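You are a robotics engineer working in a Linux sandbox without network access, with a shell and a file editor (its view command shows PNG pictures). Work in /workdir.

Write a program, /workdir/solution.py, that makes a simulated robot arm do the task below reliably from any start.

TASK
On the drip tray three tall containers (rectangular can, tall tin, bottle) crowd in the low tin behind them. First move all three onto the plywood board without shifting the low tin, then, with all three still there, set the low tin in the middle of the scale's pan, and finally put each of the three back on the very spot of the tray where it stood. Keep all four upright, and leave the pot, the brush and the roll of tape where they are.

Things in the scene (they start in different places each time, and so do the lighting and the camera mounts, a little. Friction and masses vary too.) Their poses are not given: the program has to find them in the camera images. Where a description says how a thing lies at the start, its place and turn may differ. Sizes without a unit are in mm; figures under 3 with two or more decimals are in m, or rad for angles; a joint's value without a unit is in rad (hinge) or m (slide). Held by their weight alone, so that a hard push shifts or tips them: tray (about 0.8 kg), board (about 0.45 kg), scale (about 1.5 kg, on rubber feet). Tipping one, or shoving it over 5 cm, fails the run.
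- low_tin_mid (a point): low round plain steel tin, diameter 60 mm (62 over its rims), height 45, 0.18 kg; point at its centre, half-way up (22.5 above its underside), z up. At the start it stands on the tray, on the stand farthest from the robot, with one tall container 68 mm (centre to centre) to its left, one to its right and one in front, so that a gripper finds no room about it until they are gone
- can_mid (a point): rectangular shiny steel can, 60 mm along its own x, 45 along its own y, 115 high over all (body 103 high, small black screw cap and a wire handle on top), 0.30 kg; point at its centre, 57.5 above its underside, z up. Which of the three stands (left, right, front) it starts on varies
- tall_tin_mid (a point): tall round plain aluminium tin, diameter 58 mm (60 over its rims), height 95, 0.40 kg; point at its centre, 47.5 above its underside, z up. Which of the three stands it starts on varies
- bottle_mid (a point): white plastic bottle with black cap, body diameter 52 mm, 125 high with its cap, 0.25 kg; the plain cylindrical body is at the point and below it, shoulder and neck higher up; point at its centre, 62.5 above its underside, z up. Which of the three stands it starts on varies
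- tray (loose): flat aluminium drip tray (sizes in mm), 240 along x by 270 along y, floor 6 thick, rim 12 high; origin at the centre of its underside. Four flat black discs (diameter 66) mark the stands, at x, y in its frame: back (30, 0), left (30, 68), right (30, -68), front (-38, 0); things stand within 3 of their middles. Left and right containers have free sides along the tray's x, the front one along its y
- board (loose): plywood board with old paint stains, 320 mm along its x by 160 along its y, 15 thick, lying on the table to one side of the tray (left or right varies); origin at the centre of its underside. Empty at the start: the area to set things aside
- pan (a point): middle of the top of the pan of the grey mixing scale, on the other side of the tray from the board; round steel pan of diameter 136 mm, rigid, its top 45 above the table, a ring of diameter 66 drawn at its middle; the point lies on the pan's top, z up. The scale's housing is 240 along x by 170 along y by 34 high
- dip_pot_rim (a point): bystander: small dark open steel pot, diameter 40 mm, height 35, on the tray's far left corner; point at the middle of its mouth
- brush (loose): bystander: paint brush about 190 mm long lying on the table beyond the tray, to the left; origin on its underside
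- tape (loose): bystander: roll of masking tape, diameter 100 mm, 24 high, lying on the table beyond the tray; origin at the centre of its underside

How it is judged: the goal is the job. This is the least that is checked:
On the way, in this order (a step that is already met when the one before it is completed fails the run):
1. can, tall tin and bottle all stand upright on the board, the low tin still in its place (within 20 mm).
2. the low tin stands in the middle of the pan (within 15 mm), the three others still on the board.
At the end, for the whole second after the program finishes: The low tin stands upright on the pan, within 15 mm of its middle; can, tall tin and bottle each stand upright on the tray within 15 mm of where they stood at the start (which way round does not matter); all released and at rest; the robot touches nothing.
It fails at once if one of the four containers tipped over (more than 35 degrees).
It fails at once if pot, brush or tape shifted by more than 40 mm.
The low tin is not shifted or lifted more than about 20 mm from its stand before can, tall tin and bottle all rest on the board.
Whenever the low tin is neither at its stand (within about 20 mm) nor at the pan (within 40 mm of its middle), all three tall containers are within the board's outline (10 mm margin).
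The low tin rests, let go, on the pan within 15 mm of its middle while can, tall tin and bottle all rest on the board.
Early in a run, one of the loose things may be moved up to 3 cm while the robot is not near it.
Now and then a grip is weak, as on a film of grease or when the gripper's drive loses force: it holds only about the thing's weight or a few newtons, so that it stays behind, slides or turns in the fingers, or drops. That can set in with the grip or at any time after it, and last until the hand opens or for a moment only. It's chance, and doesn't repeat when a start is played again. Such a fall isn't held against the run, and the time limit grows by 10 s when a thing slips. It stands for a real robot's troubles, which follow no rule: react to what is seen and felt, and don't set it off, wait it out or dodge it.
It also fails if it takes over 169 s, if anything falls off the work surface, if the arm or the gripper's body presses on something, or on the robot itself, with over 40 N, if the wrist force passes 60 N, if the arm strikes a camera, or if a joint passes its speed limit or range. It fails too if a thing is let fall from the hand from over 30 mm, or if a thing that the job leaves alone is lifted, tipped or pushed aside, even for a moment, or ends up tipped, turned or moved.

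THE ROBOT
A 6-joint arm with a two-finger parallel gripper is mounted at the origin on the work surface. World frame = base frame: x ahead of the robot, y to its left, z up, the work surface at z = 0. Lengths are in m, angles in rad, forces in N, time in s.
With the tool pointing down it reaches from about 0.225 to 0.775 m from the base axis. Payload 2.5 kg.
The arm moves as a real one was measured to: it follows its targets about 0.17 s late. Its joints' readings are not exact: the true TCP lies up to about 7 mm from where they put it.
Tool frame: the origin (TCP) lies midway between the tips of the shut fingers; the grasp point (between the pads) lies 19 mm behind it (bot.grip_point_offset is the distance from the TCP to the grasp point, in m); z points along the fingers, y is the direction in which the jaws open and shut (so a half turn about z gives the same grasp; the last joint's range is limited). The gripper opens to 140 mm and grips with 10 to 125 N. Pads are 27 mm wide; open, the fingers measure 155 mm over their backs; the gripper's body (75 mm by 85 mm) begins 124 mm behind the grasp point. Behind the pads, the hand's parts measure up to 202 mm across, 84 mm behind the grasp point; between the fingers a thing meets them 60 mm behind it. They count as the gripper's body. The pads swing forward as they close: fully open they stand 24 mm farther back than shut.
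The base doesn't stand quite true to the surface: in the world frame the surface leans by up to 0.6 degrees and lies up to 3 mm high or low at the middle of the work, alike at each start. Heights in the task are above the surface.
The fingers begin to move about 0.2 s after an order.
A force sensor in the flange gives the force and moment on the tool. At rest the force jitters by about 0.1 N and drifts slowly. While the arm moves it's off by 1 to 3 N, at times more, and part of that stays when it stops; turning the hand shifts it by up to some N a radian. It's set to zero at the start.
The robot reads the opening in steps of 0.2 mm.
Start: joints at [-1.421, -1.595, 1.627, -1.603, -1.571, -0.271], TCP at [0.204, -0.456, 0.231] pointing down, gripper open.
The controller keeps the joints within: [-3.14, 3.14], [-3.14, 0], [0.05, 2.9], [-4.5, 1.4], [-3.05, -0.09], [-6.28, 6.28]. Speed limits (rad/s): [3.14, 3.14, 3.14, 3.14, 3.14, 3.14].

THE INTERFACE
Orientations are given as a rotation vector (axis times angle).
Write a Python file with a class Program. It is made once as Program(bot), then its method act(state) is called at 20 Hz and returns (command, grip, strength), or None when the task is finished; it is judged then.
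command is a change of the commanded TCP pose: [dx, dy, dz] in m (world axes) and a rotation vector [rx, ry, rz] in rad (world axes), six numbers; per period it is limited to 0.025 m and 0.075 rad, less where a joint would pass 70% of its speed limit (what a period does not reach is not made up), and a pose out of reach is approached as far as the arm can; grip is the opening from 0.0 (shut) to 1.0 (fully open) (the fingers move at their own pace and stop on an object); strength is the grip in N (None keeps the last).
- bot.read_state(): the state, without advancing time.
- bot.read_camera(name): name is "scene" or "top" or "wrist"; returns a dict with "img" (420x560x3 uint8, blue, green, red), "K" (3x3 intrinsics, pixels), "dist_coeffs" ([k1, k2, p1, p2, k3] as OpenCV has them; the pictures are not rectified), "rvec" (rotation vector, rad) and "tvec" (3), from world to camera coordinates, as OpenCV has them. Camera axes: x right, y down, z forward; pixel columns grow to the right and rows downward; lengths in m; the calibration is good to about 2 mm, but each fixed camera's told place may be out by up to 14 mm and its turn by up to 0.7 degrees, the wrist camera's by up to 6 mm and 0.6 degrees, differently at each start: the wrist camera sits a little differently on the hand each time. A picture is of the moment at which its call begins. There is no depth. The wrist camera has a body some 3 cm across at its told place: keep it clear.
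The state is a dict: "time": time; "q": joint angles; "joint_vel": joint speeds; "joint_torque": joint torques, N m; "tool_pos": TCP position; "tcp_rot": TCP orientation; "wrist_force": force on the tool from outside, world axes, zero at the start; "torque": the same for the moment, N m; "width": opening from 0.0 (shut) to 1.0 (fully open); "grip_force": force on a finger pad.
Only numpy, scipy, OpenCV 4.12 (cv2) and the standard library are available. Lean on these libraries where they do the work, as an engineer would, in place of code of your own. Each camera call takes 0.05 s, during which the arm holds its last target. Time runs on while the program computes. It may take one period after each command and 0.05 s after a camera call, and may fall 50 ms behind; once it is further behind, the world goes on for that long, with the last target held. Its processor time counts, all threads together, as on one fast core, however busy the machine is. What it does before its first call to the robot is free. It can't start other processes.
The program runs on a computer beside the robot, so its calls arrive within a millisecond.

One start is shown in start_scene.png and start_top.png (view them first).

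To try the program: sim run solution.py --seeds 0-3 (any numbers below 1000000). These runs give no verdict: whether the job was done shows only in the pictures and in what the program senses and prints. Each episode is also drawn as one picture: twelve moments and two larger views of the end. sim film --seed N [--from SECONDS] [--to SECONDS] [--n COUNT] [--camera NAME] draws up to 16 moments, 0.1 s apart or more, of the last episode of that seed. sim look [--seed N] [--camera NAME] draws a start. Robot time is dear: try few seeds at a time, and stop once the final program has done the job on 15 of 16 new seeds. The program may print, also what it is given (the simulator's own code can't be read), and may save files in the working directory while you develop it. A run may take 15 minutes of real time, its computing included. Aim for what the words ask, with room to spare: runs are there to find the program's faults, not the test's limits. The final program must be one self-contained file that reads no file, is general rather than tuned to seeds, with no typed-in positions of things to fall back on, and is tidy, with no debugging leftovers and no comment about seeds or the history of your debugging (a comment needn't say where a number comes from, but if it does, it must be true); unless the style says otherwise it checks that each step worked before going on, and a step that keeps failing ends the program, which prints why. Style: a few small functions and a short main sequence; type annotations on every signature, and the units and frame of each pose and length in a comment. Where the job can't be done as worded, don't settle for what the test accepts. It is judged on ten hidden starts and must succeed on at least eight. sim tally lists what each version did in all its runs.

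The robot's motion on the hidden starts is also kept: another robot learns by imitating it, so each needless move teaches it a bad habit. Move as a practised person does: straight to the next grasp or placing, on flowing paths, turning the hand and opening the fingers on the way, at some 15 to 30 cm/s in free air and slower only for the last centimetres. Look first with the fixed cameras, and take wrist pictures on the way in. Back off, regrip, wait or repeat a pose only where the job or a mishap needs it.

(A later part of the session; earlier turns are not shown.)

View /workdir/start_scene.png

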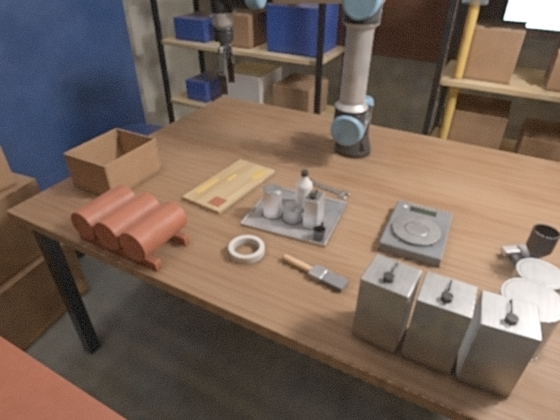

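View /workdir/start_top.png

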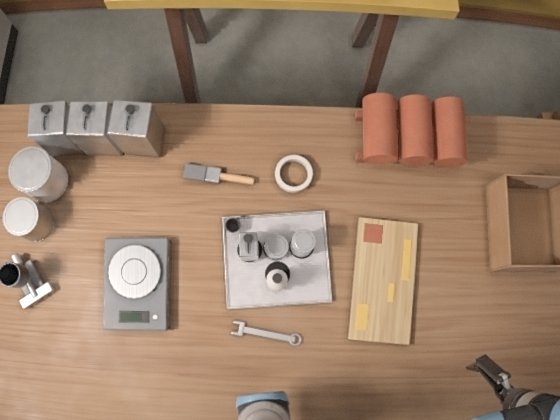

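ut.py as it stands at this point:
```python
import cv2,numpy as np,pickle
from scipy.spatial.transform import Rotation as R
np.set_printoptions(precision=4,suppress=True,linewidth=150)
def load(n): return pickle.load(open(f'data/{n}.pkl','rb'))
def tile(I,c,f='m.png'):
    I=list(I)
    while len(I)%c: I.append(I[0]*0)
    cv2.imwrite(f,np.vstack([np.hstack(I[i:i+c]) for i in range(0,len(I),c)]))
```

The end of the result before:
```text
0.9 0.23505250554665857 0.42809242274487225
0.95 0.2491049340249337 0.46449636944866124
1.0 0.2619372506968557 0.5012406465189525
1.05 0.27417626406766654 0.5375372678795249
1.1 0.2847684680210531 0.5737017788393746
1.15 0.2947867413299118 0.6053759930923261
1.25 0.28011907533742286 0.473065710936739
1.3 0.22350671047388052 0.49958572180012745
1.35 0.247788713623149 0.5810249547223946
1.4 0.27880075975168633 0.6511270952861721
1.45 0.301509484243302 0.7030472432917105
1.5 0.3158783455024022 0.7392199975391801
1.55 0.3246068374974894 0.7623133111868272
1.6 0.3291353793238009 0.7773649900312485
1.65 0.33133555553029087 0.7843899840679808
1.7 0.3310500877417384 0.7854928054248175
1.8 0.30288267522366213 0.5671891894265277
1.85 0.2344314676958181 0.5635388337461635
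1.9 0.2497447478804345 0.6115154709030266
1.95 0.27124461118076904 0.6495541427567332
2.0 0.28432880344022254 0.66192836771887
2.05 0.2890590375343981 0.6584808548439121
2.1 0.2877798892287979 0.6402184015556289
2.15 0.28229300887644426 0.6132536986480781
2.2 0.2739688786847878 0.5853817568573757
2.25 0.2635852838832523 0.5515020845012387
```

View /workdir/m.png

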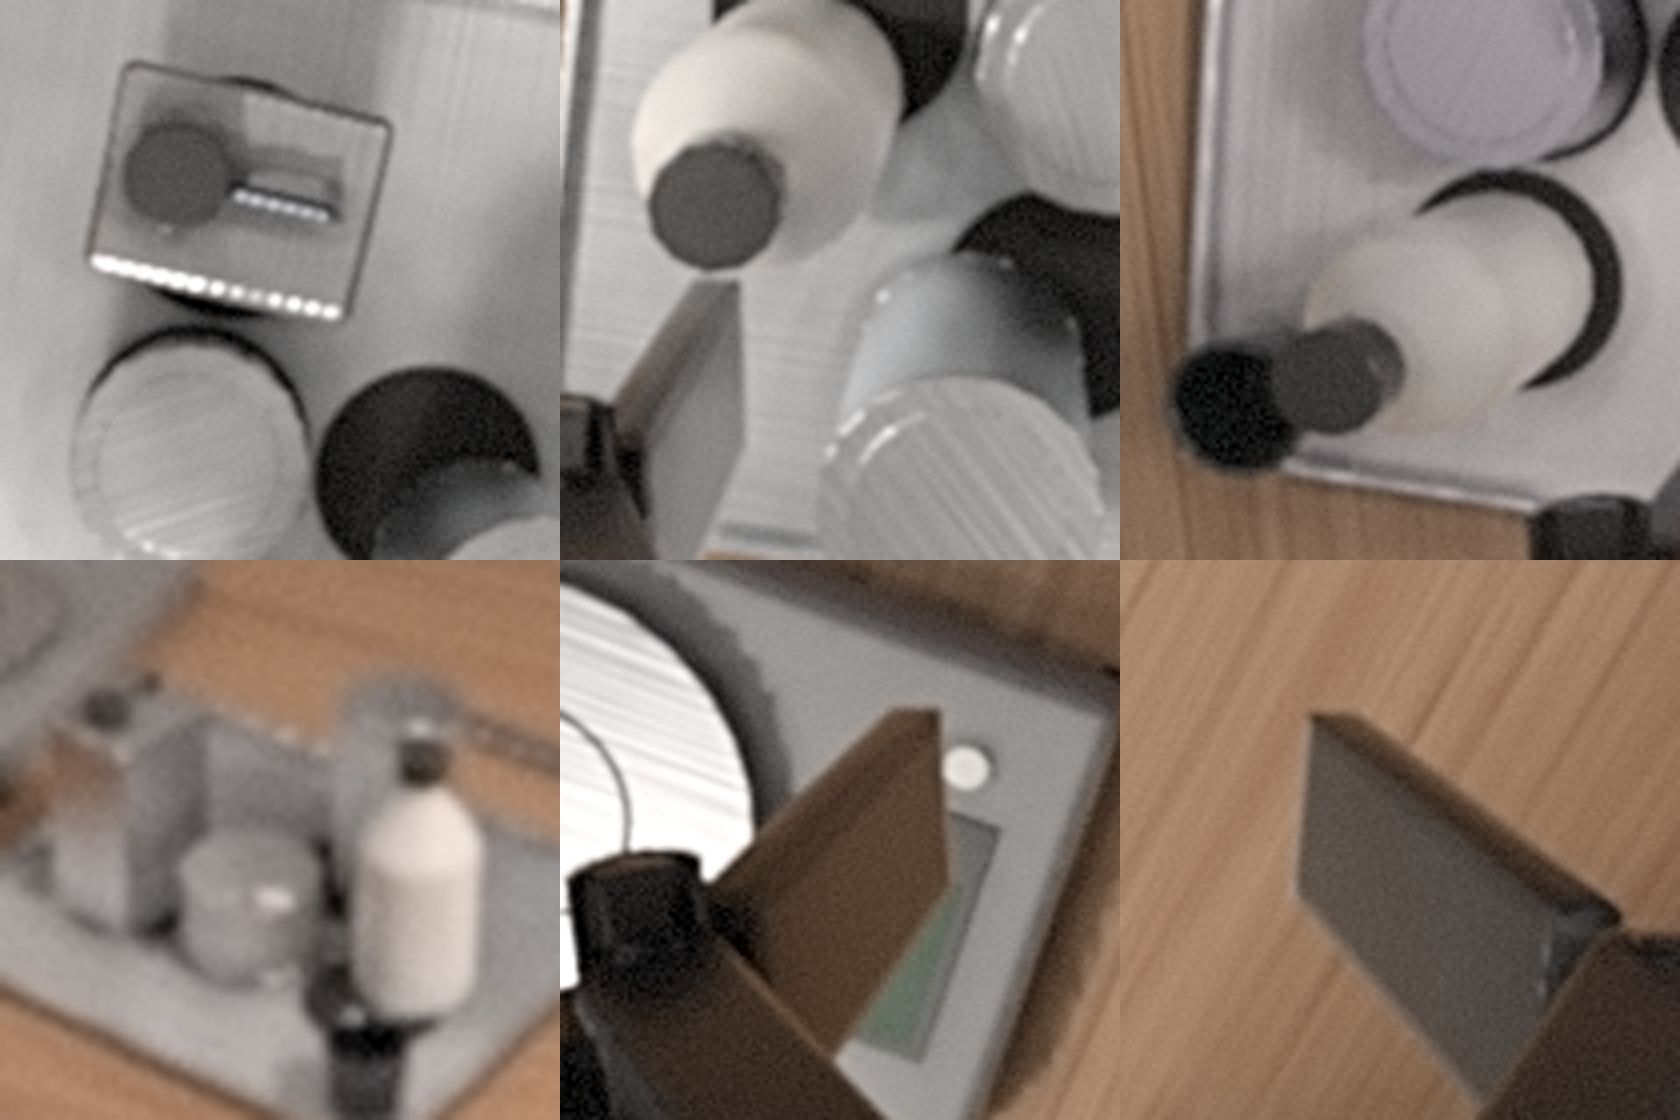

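```bash
cd /workdir; cat > vision.py <<'E'
from __future__ import annotations

from dataclasses import dataclass, field, replace
from itertools import permutations, product
from typing import Any, Callable, Generator, Optional

import cv2
import numpy as np
from scipy.ndimage import gaussian_filter1d
from scipy.spatial.transform import Rotation

cv2.setNumThreads(1)
Array = np.ndarray
UP = np.array([0.0, 0.0, 1.0])


def spin(yaw: float) -> Array:
    """Rotation matrix of a turn by yaw (rad) about z."""
    return cv2.Rodrigues(UP * yaw)[0]


# ---------------------------------------------------------------- edge models
# Edges are an (n, 2, 3) array of a point (m) and its unit tangent, in the thing's own frame
# (origin at the centre of its underside, z up). `eye` is the camera's place in that frame.

def line(a: Any, b: Any, n: int) -> Array:
    """n edge samples from a to b (m)."""
    a, b = np.array(a, float), np.array(b, float)
    points = a + np.outer((np.arange(n) + 0.5) / n, b - a)
    return np.stack([points, np.tile((b - a) / np.linalg.norm(b - a), (n, 1))], 1)


def ring(radius: float, z: float, n: int, x: float = 0.0) -> Array:
    """n samples of a level circle about (x, 0, z), in m."""
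    a = np.linspace(0, 2 * np.pi, n, endpoint=False)
    out = np.c_[np.cos(a), np.sin(a), 0 * a]
    return np.stack([radius * out + [x, 0, z], np.cross(UP, out)], 1)


def corners(length: float, width: float, z: float) -> Array:
    """Corners (m) of a level rectangle, anticlockwise."""
    return np.array([[1, 1, 0], [-1, 1, 0], [-1, -1, 0], [1, -1, 0]]) * [length / 2, width / 2, 0] + UP * z


def frame(length: float, width: float, z: float, n: int) -> Array:
    """n samples on each side of a level rectangle (m)."""
    c = corners(length, width, z)
    return np.vstack([line(c[i - 1], c[i], n) for i in range(4)])


def facing(edges: Array, eye: Array) -> Array:
    """The part of an anticlockwise outline that is turned towards the eye."""
    return edges[np.sum(np.cross(edges[:, 1], UP) * (eye - edges[:, 0]), 1) > 0]


def wall(radius: float, height: float, eye: Array) -> Array:
    """The foot and flanks of a cylinder (m), as far as they show from the eye."""
    away = np.hypot(*eye[:2])
    parts = [facing(ring(radius, 0, 24), eye)]
    n = min(int(60 * away / eye[2] * height / 0.1), 8)
    if away > radius and n:
        for a in np.arctan2(eye[1], eye[0]) + np.array([1, -1]) * np.arccos(radius / away):
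            foot = radius * np.array([np.cos(a), np.sin(a), 0])
            parts.append(line(foot, foot + UP * height, n))
    return np.vstack(parts)


def tin_edges(radius: float, height: float, eye: Array) -> Array:
    return np.vstack([ring(radius, height, 40), ring(radius - 0.006, height, 24), wall(radius, height, eye)])


def bottle_edges(eye: Array) -> Array:
    return np.vstack([ring(0.0115, 0.125, 32), ring(0.026, 0.083, 32), wall(0.026, 0.083, eye)])


def can_edges(eye: Array) -> Array:
    return np.vstack([frame(0.060, 0.045, 0.103, 12), ring(0.011, 0.114, 24, x=0.015),
                      facing(frame(0.060, 0.045, 0, 4), eye)])


def pad_edges() -> Array:
    """Outline of the ends of the fully open pads, in the tool frame (m)."""
    return np.vstack([edge for y in (-0.070, 0.070) for edge in (
        line([-0.0135, y, -0.024], [0.0135, y, -0.024], 14),
        line([-0.0135, y, -0.024], [-0.0135, y, -0.050], 10),
        line([0.0135, y, -0.024], [0.0135, y * 1.1, -0.024], 4))])


@dataclass(eq=False)
class Thing:
    name: str
    edges: Callable[[Array], Array]
    radius: float                   # m, of the circle about its footprint
    height: float                   # m, over all; for a support, of the face that things stand on
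    grasp: float = 0.0              # m, height of the grasp point above its underside
    round: bool = True
    pose: Array = field(default_factory=lambda: np.zeros(4))   # world x, y, z (m) of its underside, yaw (rad)


# ---------------------------------------------------------------- matching edges to pictures

class View:
    """A picture as a field of edge directions, and the camera that took it."""

    def __init__(self, shot: dict, error: Any = (0.0, 0.0, 0.0)) -> None:
        """error (m, camera axes): how far things appear from where the told calibration puts them."""
        self.shot = shot
        self.rot = cv2.Rodrigues(np.asarray(shot["rvec"], float))[0]
        self.tvec = np.ravel(shot["tvec"]) + error
        self.eye = -self.rot.T @ self.tvec                      # m, world
        mix = np.array([[1, 1, 1], [-3, 0, 3], [-2, 4, -2]], np.float32) / 3   # brightness, two colour contrasts
        img = cv2.GaussianBlur(cv2.transform(shot["img"].astype(np.float32), mix), (3, 3), 0.6)
        gx, gy = (cv2.Sobel(img, -1, dx, 1 - dx, scale=0.125) for dx in (1, 0))
        xx, yy, xy = (cv2.transform(a * b, np.ones((1, 3))) for a, b in ((gx, gx), (gy, gy), (gx, gy)))
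        # Doubled gradient angle, so that neither the sign nor (above the noise) the size of a contrast counts.
        power = xx + yy + 4.0 ** 2
        self.field = cv2.merge([(xx - yy) / power, 2 * xy / power])
        self.blurred: dict[float, Array] = {}

    def project(self, points: Array) -> Array:
        """Pixels of world points (m)."""
        p = points @ self.rot.T + self.tvec
        p = p[..., :2] / p[..., 2:]
        k, r2 = self.shot["K"], np.sum(p * p, -1, keepdims=True)
        return p * (1 + self.shot["dist_coeffs"][0] * np.minimum(r2, 1)) * [k[0, 0], k[1, 1]] + k[:2, 2]

    def pixel_size(self, point: Array) -> float:
        """Length (m) that one pixel covers at a world point (m)."""
        return float(np.linalg.norm(point - self.eye) / self.shot["K"][0, 0])

    def score(self, edges: Array, shifts: Array, blur: float) -> Array:
        """Agreement (-1 to 1) of the picture with world edges moved by each of the shifts (m); blur in pixels."""
        if blur not in self.blurred:
            self.blurred[blur] = cv2.GaussianBlur(self.field, (0, 0), blur)
        along = self.project(edges[:, 0] + 1e-4 * edges[:, 1]) - self.project(edges[:, 0])
        angle = 2 * np.arctan2(along[:, 0], -along[:, 1])
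        p = (edges[:, 0] @ self.rot.T + self.tvec).astype(np.float32)
        d = (shifts @ self.rot.T).astype(np.float32)
        x, y, z = (d[:, i, None] + p[:, i] for i in range(3))
        x, y, k = x / z, y / z, self.shot["K"].astype(np.float32)
        gain = 1 + np.float32(self.shot["dist_coeffs"][0]) * np.minimum(x * x + y * y, 1)
        seen = cv2.remap(self.blurred[blur], k[0, 0] * gain * x + k[0, 2], k[1, 1] * gain * y + k[1, 2], cv2.INTER_LINEAR)
        return seen.reshape(len(shifts), -1) @ np.c_[np.cos(angle), np.sin(angle)].ravel().astype(np.float32) / len(edges)


def world_edges(thing: Thing, pose: Array, view: View) -> Array:
    """The edges (m, world) that a thing at a world pose shows to a camera."""
    rot = spin(pose[3])
    edges = thing.edges((view.eye - pose[:3]) @ rot) @ rot.T
    edges[:, 0] += pose[:3]
    return edges


def steps(reach: float, step: float) -> Array:
    """Even offsets from -reach to reach, at most step apart."""
    return np.linspace(-reach, reach, 2 * int(np.ceil(reach / step)) + 1)


def grid(reach: Array, step: Array) -> Array:
    return np.stack(np.meshgrid(*map(steps, reach, step)), -1).reshape(-1, len(reach))


def locate(thing: Thing, view: View, reach: Any, coarse: float = 2.0) -> tuple[Array, float]:
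    """Best world pose within reach (x, y, z in m, yaw in rad) of the thing's pose, and its score.
    The search starts in steps of `coarse` pixels and ends in fractions of a pixel."""
    pose, reach = thing.pose, np.array(reach, float)
    pixel = view.pixel_size(pose[:3] + UP * thing.height)
    depth = np.linalg.norm(pose[:3] - view.eye)
    unit = pixel * np.array([1, 1, min(depth / thing.radius, 4), 1 / thing.radius])
    for size in (coarse, coarse / 2, 0.5, 0.25):
        shifts, turns = grid(reach[:3], size * unit[:3]), steps(reach[3], size * unit[3])
        scores = np.array([view.score(world_edges(thing, pose + [0, 0, 0, turn], view), shifts, max(0.7 * size, 1.0))
                           for turn in turns])
        i, j = np.unravel_index(scores.argmax(), scores.shape)
        pose, reach = pose + np.r_[shifts[j], turns[i]], np.minimum(reach, size * unit)
    return pose, float(scores.max())
E
cat > t1.py <<'E'
from ut import *
from vision import *
import time
def mk():
    return dict(tray=Thing('tray',lambda e:frame(.238,.268,.012,16),.18,.006,round=False),
    board=Thing('board',lambda e:frame(.32,.16,.015,16),.18,.015,round=False),
    pan=Thing('pan',lambda e:np.vstack([ring(.068,.045,40),ring(.033,.045,24)]),.068,.045),
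    low=Thing('low',lambda e:tin_edges(.031,.045,e),.031,.045),
    tin=Thing('tin',lambda e:tin_edges(.030,.095,e),.03,.095),
    bottle=Thing('bottle',bottle_edges,.026,.125),can=Thing('can',can_edges,.0375,.115,round=False))
def draw(v,things,c=None,h=None,Z=2):
    im=cv2.resize(v.shot['img'],None,fx=Z,fy=Z,interpolation=cv2.INTER_CUBIC)
    for t in things:
        for u in v.project(world_edges(t,t.pose,v)[:,0]): cv2.circle(im,tuple(np.int32((u+.5)*Z)),1,(0,0,255),-1)
    if c is not None:
        u=np.int32(v.project(c)*Z)+600; im=cv2.copyMakeBorder(im,600,600,600,600,0)[u[1]-h:u[1]+h,u[0]-h:u[0]+h]
    return im
if __name__=='__main__':
  I=[];J=[];W=[]
  for s in range(8):
    P,L=load(f'sc_{s}'); T=mk(); t0=time.process_time()
    v=View(P[0][2]); t1=time.process_time()
    for n in ('tray','board','pan'):
        t=T[n]; t.pose=np.array([.52,0,0,0]); t.pose,sc=locate(t,v,[.22,.5,0,0 if t.round else .45],4); print(s,n,t.pose,round(sc,2))
    t2=time.process_time()
    tr=T['tray'].pose; st=np.array([[30,0,6],[30,68,6],[30,-68,6],[-38,0,6]])/1000@spin(tr[3]).T+tr[:3]
    T['low'].pose=np.r_[st[0],tr[3]]; T['low'].pose,sc=locate(T['low'],v,[.01,.01,0,0]); print(' low',(T['low'].pose[:3]-st[0])*1000,sc)
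    res={}
    for n in ('tin','bottle','can'):
        for k in (1,2,3):
            T[n].pose=np.r_[st[k],tr[3]]; res[n,k]=locate(T[n],v,[.04,.04,0,0 if T[n].round else .3],1.5)
        print('  ',n,[round(res[n,k][1],2) for k in (1,2,3)])
    best=max(permutations((1,2,3)),key=lambda p:sum(res[n,k][1] for n,k in zip(('tin','bottle','can'),p)))
    for n,k in zip(('tin','bottle','can'),best): T[n].pose=res[n,k][0]; print('    ',n,k,(T[n].pose[:3]-st[k])@spin(tr[3])*1000,T[n].pose[3]-tr[3])
    print('time',t1-t0,t2-t1,time.process_time()-t2)
    I.append(draw(v,T.values(),Z=1)); J.append(draw(v,T.values(),tr[:3],280,5))
    # pads
    stt=P[2][1]; w=View(P[2][2]); Rt=R.from_rotvec(stt['tcp_rot']).as_matrix(); e=pad_edges()@Rt.T; e[:,0]+=stt['tool_pos']
    g=grid([.01]*3,[.0007,.0007,.001]); sc=w.score(e,g,1.0); print('pads',g[sc.argmax()]@Rt*1000,sc.max())
  tile(I,3);tile(J,3,'m2.png')
E
OMP_NUM_THREADS=1 python3 t1.py
```

View /workdir/m2.png

```text
0 tray [ 0.5181 -0.0944  0.     -0.1999] 0.86
0 board [0.4732 0.2488 0.     0.0491] 0.87
0 pan [ 0.53   -0.3838  0.      0.    ] 0.79
 low [1.8858 1.8858 0.    ] 0.3995647728443146
   tin [0.52, 0.54, 0.4]
   bottle [0.35, 0.67, 0.3]
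   can [0.29, 0.44, 0.43]
     tin 1 [-5.0577  3.6103  0.    ] 0.0
     bottle 2 [-10.8709  -9.0042   0.    ] 0.0
     can 3 [-1.8603  0.2279  0.    ] -0.007902480362579484
time 0.01424884500000001 0.24733736699999997 0.112226147
pads [-3.5233  1.3447 -4.    ] 0.80897707
1 tray [0.5848 0.1224 0.     0.176 ] 0.84
1 board [ 0.5646  0.4158  0.     -0.1017] 0.85
1 pan [ 0.4725 -0.2145  0.      0.    ] 0.72
 low [-1.9274  0.      0.    ] 0.5986383557319641
   tin [0.5, 0.34, 0.38]
   bottle [0.63, 0.35, 0.29]
   can [0.52, 0.5, 0.26]
     tin 3 [-14.1594   3.4538   0.    ] 0.0
     bottle 1 [-1.6749 -2.4687  0.    ] 0.0
     can 2 [-0.8469  0.4602  0.    ] 0.0
time 0.005962899999999993 0.2280542849999999 0.105651822
pads [-2.5618 -4.068  -3.9999] 0.7597333
2 tray [ 0.5305 -0.0137  0.     -0.1577] 0.82
2 board [ 0.5377  0.3158  0.     -0.1161] 0.85
2 pan [ 0.4174 -0.2717  0.      0.    ] 0.73
 low [0.6419 5.     0.    ] 0.4950554370880127
   tin [0.47, 0.32, 0.41]
   bottle [0.64, 0.39, 0.27]
   can [0.46, 0.49, 0.26]
     tin 3 [-16.8845  24.9573   0.    ] 0.0
     bottle 1 [-22.8379  10.4811   0.    ] 0.0
     can 2 [-3.1001  4.1165  0.    ] -0.10757009112820823
time 0.00572462099999993 0.22282449100000012 0.1058548909999999
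pads [-5.0127  1.4085 -2.0001] 0.75381404
3 tray [ 0.5678 -0.0756  0.      0.0343] 0.86
3 board [0.5567 0.2624 0.     0.0599] 0.86
3 pan [ 0.5081 -0.3406  0.      0.    ] 0.71
 low [-1.2882  0.      0.    ] 0.45819389820098877
   tin [0.39, 0.54, 0.49]
   bottle [0.4, 0.61, 0.34]
   can [0.53, 0.43, 0.28]
     tin 3 [-12.9342   2.2299   0.    ] 0.0
     bottle 2 [ 0.4331 -5.18    0.    ] 0.0
     can 1 [1.8615 0.8523 0.    ] 0.0
time 0.005706176000000118 0.21985262999999988 0.10155422799999991
pads [-0.0001 -0.     -5.    ] 0.77469647
4 tray [ 0.6313 -0.0501  0.     -0.1833] 0.81
4 board [ 0.578   0.2603  0.     -0.0563] 0.84
4 pan [ 0.4838 -0.35    0.      0.    ] 0.7
 low [-1.2897 -1.9345  0.    ] 0.570919394493103
   tin [0.44, 0.3, 0.49]
   bottle [0.57, 0.4, 0.33]
   can [0.46, 0.57, 0.33]
     tin 3 [-19.4426 -41.5264   0.    ] 0.0
     bottle 1 [-0.0219 -1.553   0.    ] 0.0
     can 2 [0. 0. 0.] 0.024550545054436324
time 0.005803578999999726 0.22242831799999996 0.09227021000000013
pads [1.217  0.5446 2.    ] 0.76527596
5 tray [ 0.5352  0.1186  0.     -0.1017] 0.85
5 board [0.5106 0.4082 0.     0.1053] 0.81
5 pan [ 0.3919 -0.2019  0.      0.    ] 0.75
 low [1.8969 1.8969 0.    ] 0.40443843603134155
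   tin [0.41, 0.67, 0.32]
   bottle [0.3, 0.74, 0.28]
   can [0.31, 0.5, 0.47]
     tin 1 [-4.3558  6.8661  0.    ] 0.0
     bottle 2 [-4.1414 -1.0191  0.    ] 0.0
     can 3 [-1.6891 -1.0716  0.    ] -0.07500000000000002
time 0.006101586000000214 0.24797277199999979 0.07535176300000002
pads [ 4.5319  1.2978 -1.    ] 0.72131795
6 tray [ 0.5874  0.0579  0.     -0.0454] 0.81
6 board [ 0.5526  0.3686  0.     -0.0981] 0.81
6 pan [ 0.6025 -0.3344  0.      0.    ] 0.75
 low [-0.6372  1.9116  0.    ] 0.5372059345245361
   tin [0.27, 0.54, 0.39]
   bottle [0.33, 0.66, 0.29]
   can [0.47, 0.49, 0.25]
     tin 3 [-11.6742  -3.5599   0.    ] 0.0
     bottle 2 [-6.5494 -2.734   0.    ] 0.0
     can 1 [-0.0138  0.3034  0.    ] 0.06690120258416828
time 0.004613608999999741 0.16101738799999987 0.058551148000000275
pads [-0.817   1.8255 -7.    ] 0.7698647
7 tray [ 0.6394  0.0089  0.     -0.1053] 0.84
7 board [ 0.6032 -0.3316  0.      0.0072] 0.83
7 pan [0.6263 0.2887 0.     0.    ] 0.75
 low [0.6397 4.3603 0.    ] 0.5523266196250916
   tin [0.34, 0.49, 0.53]
   bottle [0.36, 0.33, 0.65]
   can [0.47, 0.26, 0.43]
     tin 2 [-1.8403 -0.1945  0.    ] 0.0
     bottle 3 [-11.8899  17.3553   0.    ] 0.0
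     can 1 [-0.6383  0.2391  0.    ] -0.03251345829406434
time 0.004273254000000115 0.1544485820000001 0.05861750600000004
pads [-0.9446 -1.1532 -4.    ] 0.7536681
```

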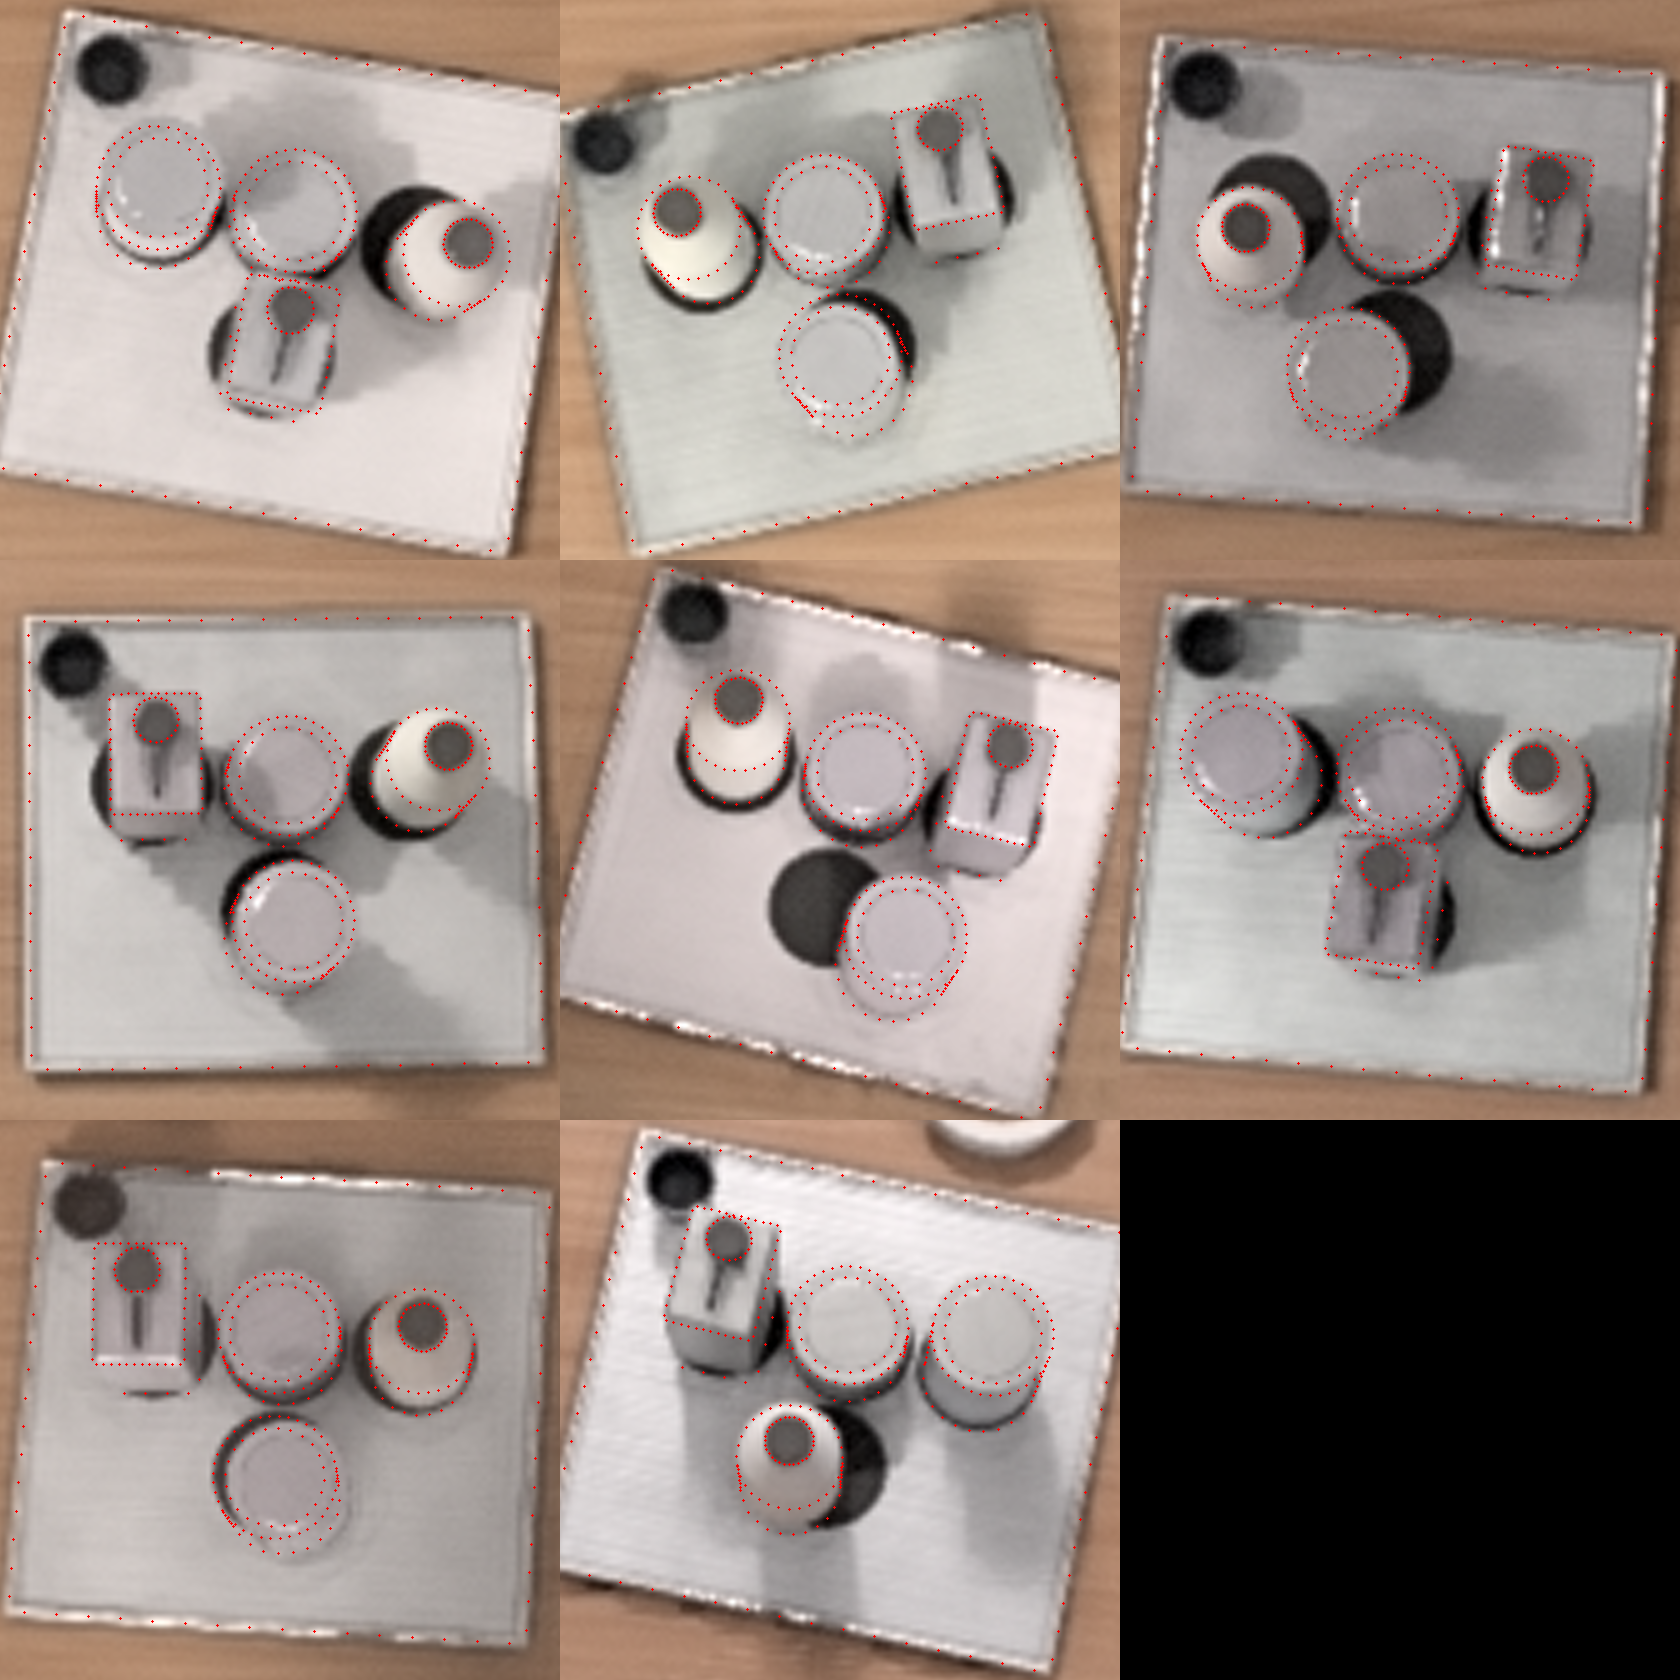

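```bash
cd /workdir; cat > t2.py <<'E'
from t1 import *
import sys
def top(P):
    T=mk(); v=View(P[0][2])
    for n in ('tray','board','pan'):
        t=T[n]; t.pose=np.array([.52,0,0,0]); t.pose,sc=locate(t,v,[.22,.5,0,0 if t.round else .45],4)
    tr=T['tray'].pose; st=np.array([[30,0,6],[30,68,6],[30,-68,6],[-38,0,6]])/1000@spin(tr[3]).T+tr[:3]
    T['low'].pose=np.r_[st[0],tr[3]]; T['low'].pose,sc=locate(T['low'],v,[.01,.01,0,0]); res={}
    for n in ('tin','bottle','can'):
        for k in (1,2,3):
            T[n].pose=np.r_[st[k],tr[3]]; res[n,k]=locate(T[n],v,[.045,.045,0,0 if T[n].round else .3],1.5)
    best=max(permutations((1,2,3)),key=lambda p:sum(res[n,k][1] for n,k in zip(('tin','bottle','can'),p)))
    for n,k in zip(('tin','bottle','can'),best): T[n].pose=res[n,k][0]
    return T
def pads(P):
    stt=P[2][1]; w=View(P[2][2]); Rt=R.from_rotvec(stt['tcp_rot']).as_matrix(); e=pad_edges()@Rt.T; e[:,0]+=stt['tool_pos']
    g=grid([.01]*3,[.0007,.0007,.001]); sc=w.score(e,g,1.0); return w.rot@g[sc.argmax()],g[sc.argmax()]@Rt
if __name__=='__main__':
  J=[]
  for s in range(8):
    P,L=load(f'sc_{s}'); T0=top(P); err,et=pads(P); print(s,'pads',et*1000)
    for i in (5,6,8,9):
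        T={k:replace(t) for k,t in T0.items()}
        v=View(P[i][2],err); t0=time.process_time()
        p,sc=locate(T['tray'],v,[.04,.04,0,.02],4); T['tray'].pose=p
        p,sc=locate(T['tray'],v,[.004,.004,.014,.01],1.5); d=p-T0['tray'].pose; T['tray'].pose=p
        o=f' {i} tray {np.round(d[:3]*1000,1)} {d[3]:.3f} {sc:.2f} t={time.process_time()-t0:.3f}'
        for n in ('low','tin','bottle','can'):
            T[n].pose=T[n].pose+np.r_[d[:3],0]; q=T[n].pose
            T[n].pose,sc=locate(T[n],v,[.03,.03,0,0 if T[n].round else .2],2); o+=f' | {n} {np.round((T[n].pose-q)[:2]*1000,1)} {sc:.2f}'
        print(o,round(time.process_time()-t0,3))
        if i==9: J.append(draw(v,T.values(),p[:3]+[0,0,.05],280,3))
  tile(J,3)
E
OMP_NUM_THREADS=1 python3 t2.py
```

View /workdir/m.png

```text
0 pads [-3.5233  1.3447 -4.    ]
 5 tray [-1.  -2.1  7. ] 0.018 0.85 t=0.033 | low [-5.5 -3.7] 0.39 | tin [-0.2 -1.9] 0.28 | bottle [-1.4  1.2] 0.69 | can [ 0.6 -1. ] 0.51 0.088
 6 tray [ 4.7  2.5 -7.7] 0.015 0.66 t=0.037 | low [-5.2 -3.5] 0.38 | tin [ -3.8 -10.8] 0.48 | bottle [-4.8 -2.5] 0.41 | can [-6.4 -4.6] 0.59 0.093
 8 tray [-0.4  0.8  4.8] 0.012 0.76 t=0.035 | low [-0.4  0.2] 0.41 | tin [ 1.  -4.2] 0.53 | bottle [-0.6  0.2] 0.48 | can [ 2.6 -1.8] 0.48 0.096
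 9 tray [-2.1  1.2  5.7] 0.011 0.77 t=0.034 | low [0.7 0.5] 0.38 | tin [ 2. -3.] 0.45 | bottle [0.6 1.5] 0.42 | can [-2.  -0.6] 0.28 0.096
1 pads [-2.5618 -4.068  -3.9999]
 5 tray [ 11.4 -22.5  10.3] 0.017 0.53 t=0.032 | low [ 13.2 -13.2] 0.12 | tin [ 2.4 16.1] 0.19 | bottle [-2.6 -5.2] 0.10 | can [ -9.5 -11.7] 0.17 0.081
 6 tray [ 17.1 -19.5   3.4] 0.007 0.75 t=0.031 | low [-8.6 -0.6] 0.21 | tin [-8.  3.] 0.33 | bottle [-2.   2.3] 0.13 | can [-4.8  4. ] 0.34 0.086
 8 tray [ 13.3 -19.9   8.6] 0.022 0.71 t=0.034 | low [-0.3 -2.5] 0.33 | tin [-2.5  1.1] 0.37 | bottle [ 31.4 -17.4] 0.24 | can [-2.5  2.2] 0.46 0.094
 9 tray [ 12.9 -20.3   5.3] 0.009 0.71 t=0.036 | low [-0.2 -0.5] 0.44 | tin [-5.3  3. ] 0.37 | bottle [0.2 0.2] 0.44 | can [-1.5  0.4] 0.51 0.114
2 pads [-5.0127  1.4085 -2.0001]
 5 tray [-9.6 -1.3  5.1] -0.003 0.78 t=0.033 | low [ 0.5 -6.2] 0.35 | tin [-1.4 -3.3] 0.38 | bottle [-15.2 -29.5] 0.21 | can [-0.2 -1.9] 0.54 0.089
 6 tray [-9.  -0.2  6.3] -0.002 0.80 t=0.032 | low [-0.5 -4.5] 0.52 | tin [-2.2 -3.3] 0.28 | bottle [-0.4 -4.1] 0.42 | can [-0.6 -3.4] 0.56 0.088
 8 tray [-9.2 -0.6  6. ] 0.008 0.81 t=0.035 | low [ 0.5 -4. ] 0.51 | tin [-0.6 -2.6] 0.27 | bottle [ 0.2 -4. ] 0.49 | can [ 0.  -2.6] 0.54 0.096
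 9 tray [-7.7 -2.2  2. ] -0.013 0.76 t=0.035 | low [-0.2 -2.4] 0.55 | tin [-3.3 -0.6] 0.34 | bottle [-1.2 -1.8] 0.61 | can [-2.2 -0.5] 0.49 0.098
3 pads [-0.0001 -0.     -5.    ]
 5 tray [ 3.1 11.2  3.1] 0.003 0.79 t=0.034 | low [0.5 0.5] 0.50 | tin [-1.3 -2.8] 0.48 | bottle [ 0.2 -0.4] 0.56 | can [-12.   -2.8] 0.26 0.085
 6 tray [ 4.4 13.   4.5] -0.003 0.86 t=0.035 | low [0.  0.5] 0.45 | tin [-1.2 -3.8] 0.48 | bottle [-1.5 -1.2] 0.59 | can [-3.3 -1.5] 0.54 0.094
 8 tray [ 2.9 12.7  1.5] 0.005 0.75 t=0.039 | low [0.5 0.7] 0.37 | tin [-1.  -3.1] 0.46 | bottle [ 0.2 -0.8] 0.44 | can [-2.4 -0.6] 0.63 0.107
 9 tray [ 3.3 13.   5.6] 0.004 0.84 t=0.035 | low [-0.9  1.1] 0.49 | tin [-1.8 -4. ] 0.30 | bottle [-0.9 -0.6] 0.47 | can [-3.7 -2.4] 0.55 0.117
4 pads [1.217  0.5446 2.    ]
 5 tray [15.  -2.2 10.2] 0.028 0.65 t=0.036 | low [ 0.6 -0.3] 0.30 | tin [-0.2 -0.6] 0.41 | bottle [-5.5 -0.8] 0.36 | can [-1.6  2.8] 0.59 0.086
 6 tray [17.2 -1.2  8.6] 0.027 0.80 t=0.036 | low [0.  3.5] 0.48 | tin [0.2 0. ] 0.38 | bottle [-8.6 -1.1] 0.37 | can [-1.5  3.1] 0.61 0.099
 8 tray [16.4 -0.9  8. ] 0.022 0.62 t=0.037 | low [-0.5  3.5] 0.54 | tin [1.2 0. ] 0.40 | bottle [-2.7  1.4] 0.43 | can [-0.2  0.4] 0.21 0.116
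 9 tray [13.9 -1.1  5. ] 0.018 0.57 t=0.040 | low [2.7 2.7] 0.50 | tin [ 2.6 -0.6] 0.38 | bottle [-7.1  4.5] 0.34 | can [1.2 1.4] 0.37 0.115
5 pads [ 4.5319  1.2978 -1.    ]
 5 tray [ 2.2 -2.7  5.2] 0.020 0.48 t=0.032 | low [-32.1  24.5] 0.15 | tin [ 31.2 -23.7] 0.10 | bottle [ -8.5 -27.4] 0.15 | can [-33.8  -9.1] 0.13 0.08
 6 tray [ -0.2   1.6 -14.8] 0.024 0.50 t=0.031 | low [0.3 5.5] 0.45 | tin [24.6 -6.4] 0.14 | bottle [7.1 0.5] 0.49 | can [ 1.5 10.3] 0.51 0.077
 8 tray [ 4.3 -0.1  7. ] 0.017 0.62 t=0.033 | low [8.  8.5] 0.25 | tin [-15.2  -9. ] 0.19 | bottle [ 1.8 -4.9] 0.45 | can [-2.   1.3] 0.26 0.087
 9 tray [ 5.1 -1.3 -0.6] 0.016 0.69 t=0.035 | low [-6.1  0.9] 0.51 | tin [-2.4  2.4] 0.56 | bottle [1.2 1. ] 0.67 | can [-4.  3.] 0.42 0.096
6 pads [-0.817   1.8255 -7.    ]
 5 tray [6.  3.8 9.8] 0.001 0.59 t=0.022 | low [26.9  1.2] 0.15 | tin [-33.6 -14. ] 0.16 | bottle [-0.5 -1.1] 0.34 | can [-32.3 -10.4] 0.22 0.053
 6 tray [7.3 5.8 8.2] 0.014 0.75 t=0.019 | low [-2.8 -8. ] 0.30 | tin [-2.6 -8.1] 0.31 | bottle [ 0.2 -1.6] 0.67 | can [-16.4   1.4] 0.23 0.049
 8 tray [7.  6.3 9.5] 0.005 0.69 t=0.019 | low [ 1.2 -3.3] 0.41 | tin [-2.3 -7.3] 0.31 | bottle [-0.2 -2.8] 0.71 | can [-4.  -3.3] 0.35 0.055
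 9 tray [5.2 6.5 4.8] 0.019 0.83 t=0.020 | low [ 2.  -2.6] 0.51 | tin [-1.7 -7.5] 0.31 | bottle [ 2.6 -0.6] 0.70 | can [-1.1 -1.7] 0.43 0.06
7 pads [-0.9446 -1.1532 -4.    ]
 5 tray [ 2.1  4.1 -7.3] -0.005 0.70 t=0.029 | low [4.  1.7] 0.40 | tin [6.  3.5] 0.58 | bottle [-14.1 -10.6] 0.20 | can [ 4.  -9.4] 0.20 0.07
 6 tray [3.3 4.7 8.6] 0.007 0.78 t=0.031 | low [-2.4 -3.7] 0.51 | tin [-0.7  0.7] 0.50 | bottle [ 1.2 -1.7] 0.30 | can [11.5 -2.6] 0.24 0.077
 8 tray [1.1 5.7 7. ] 0.026 0.72 t=0.033 | low [-0.5 -4.8] 0.51 | tin [ 1.2 -0.2] 0.48 | bottle [ 2.8 -3.6] 0.57 | can [ 0.4 -1.8] 0.53 0.086
 9 tray [-1.   0.1 -6.2] 0.002 0.61 t=0.037 | low [3.8 0.7] 0.47 | tin [6.3 2. ] 0.48 | bottle [5.1 2.7] 0.75 | can [6.  5.8] 0.34 0.116
```

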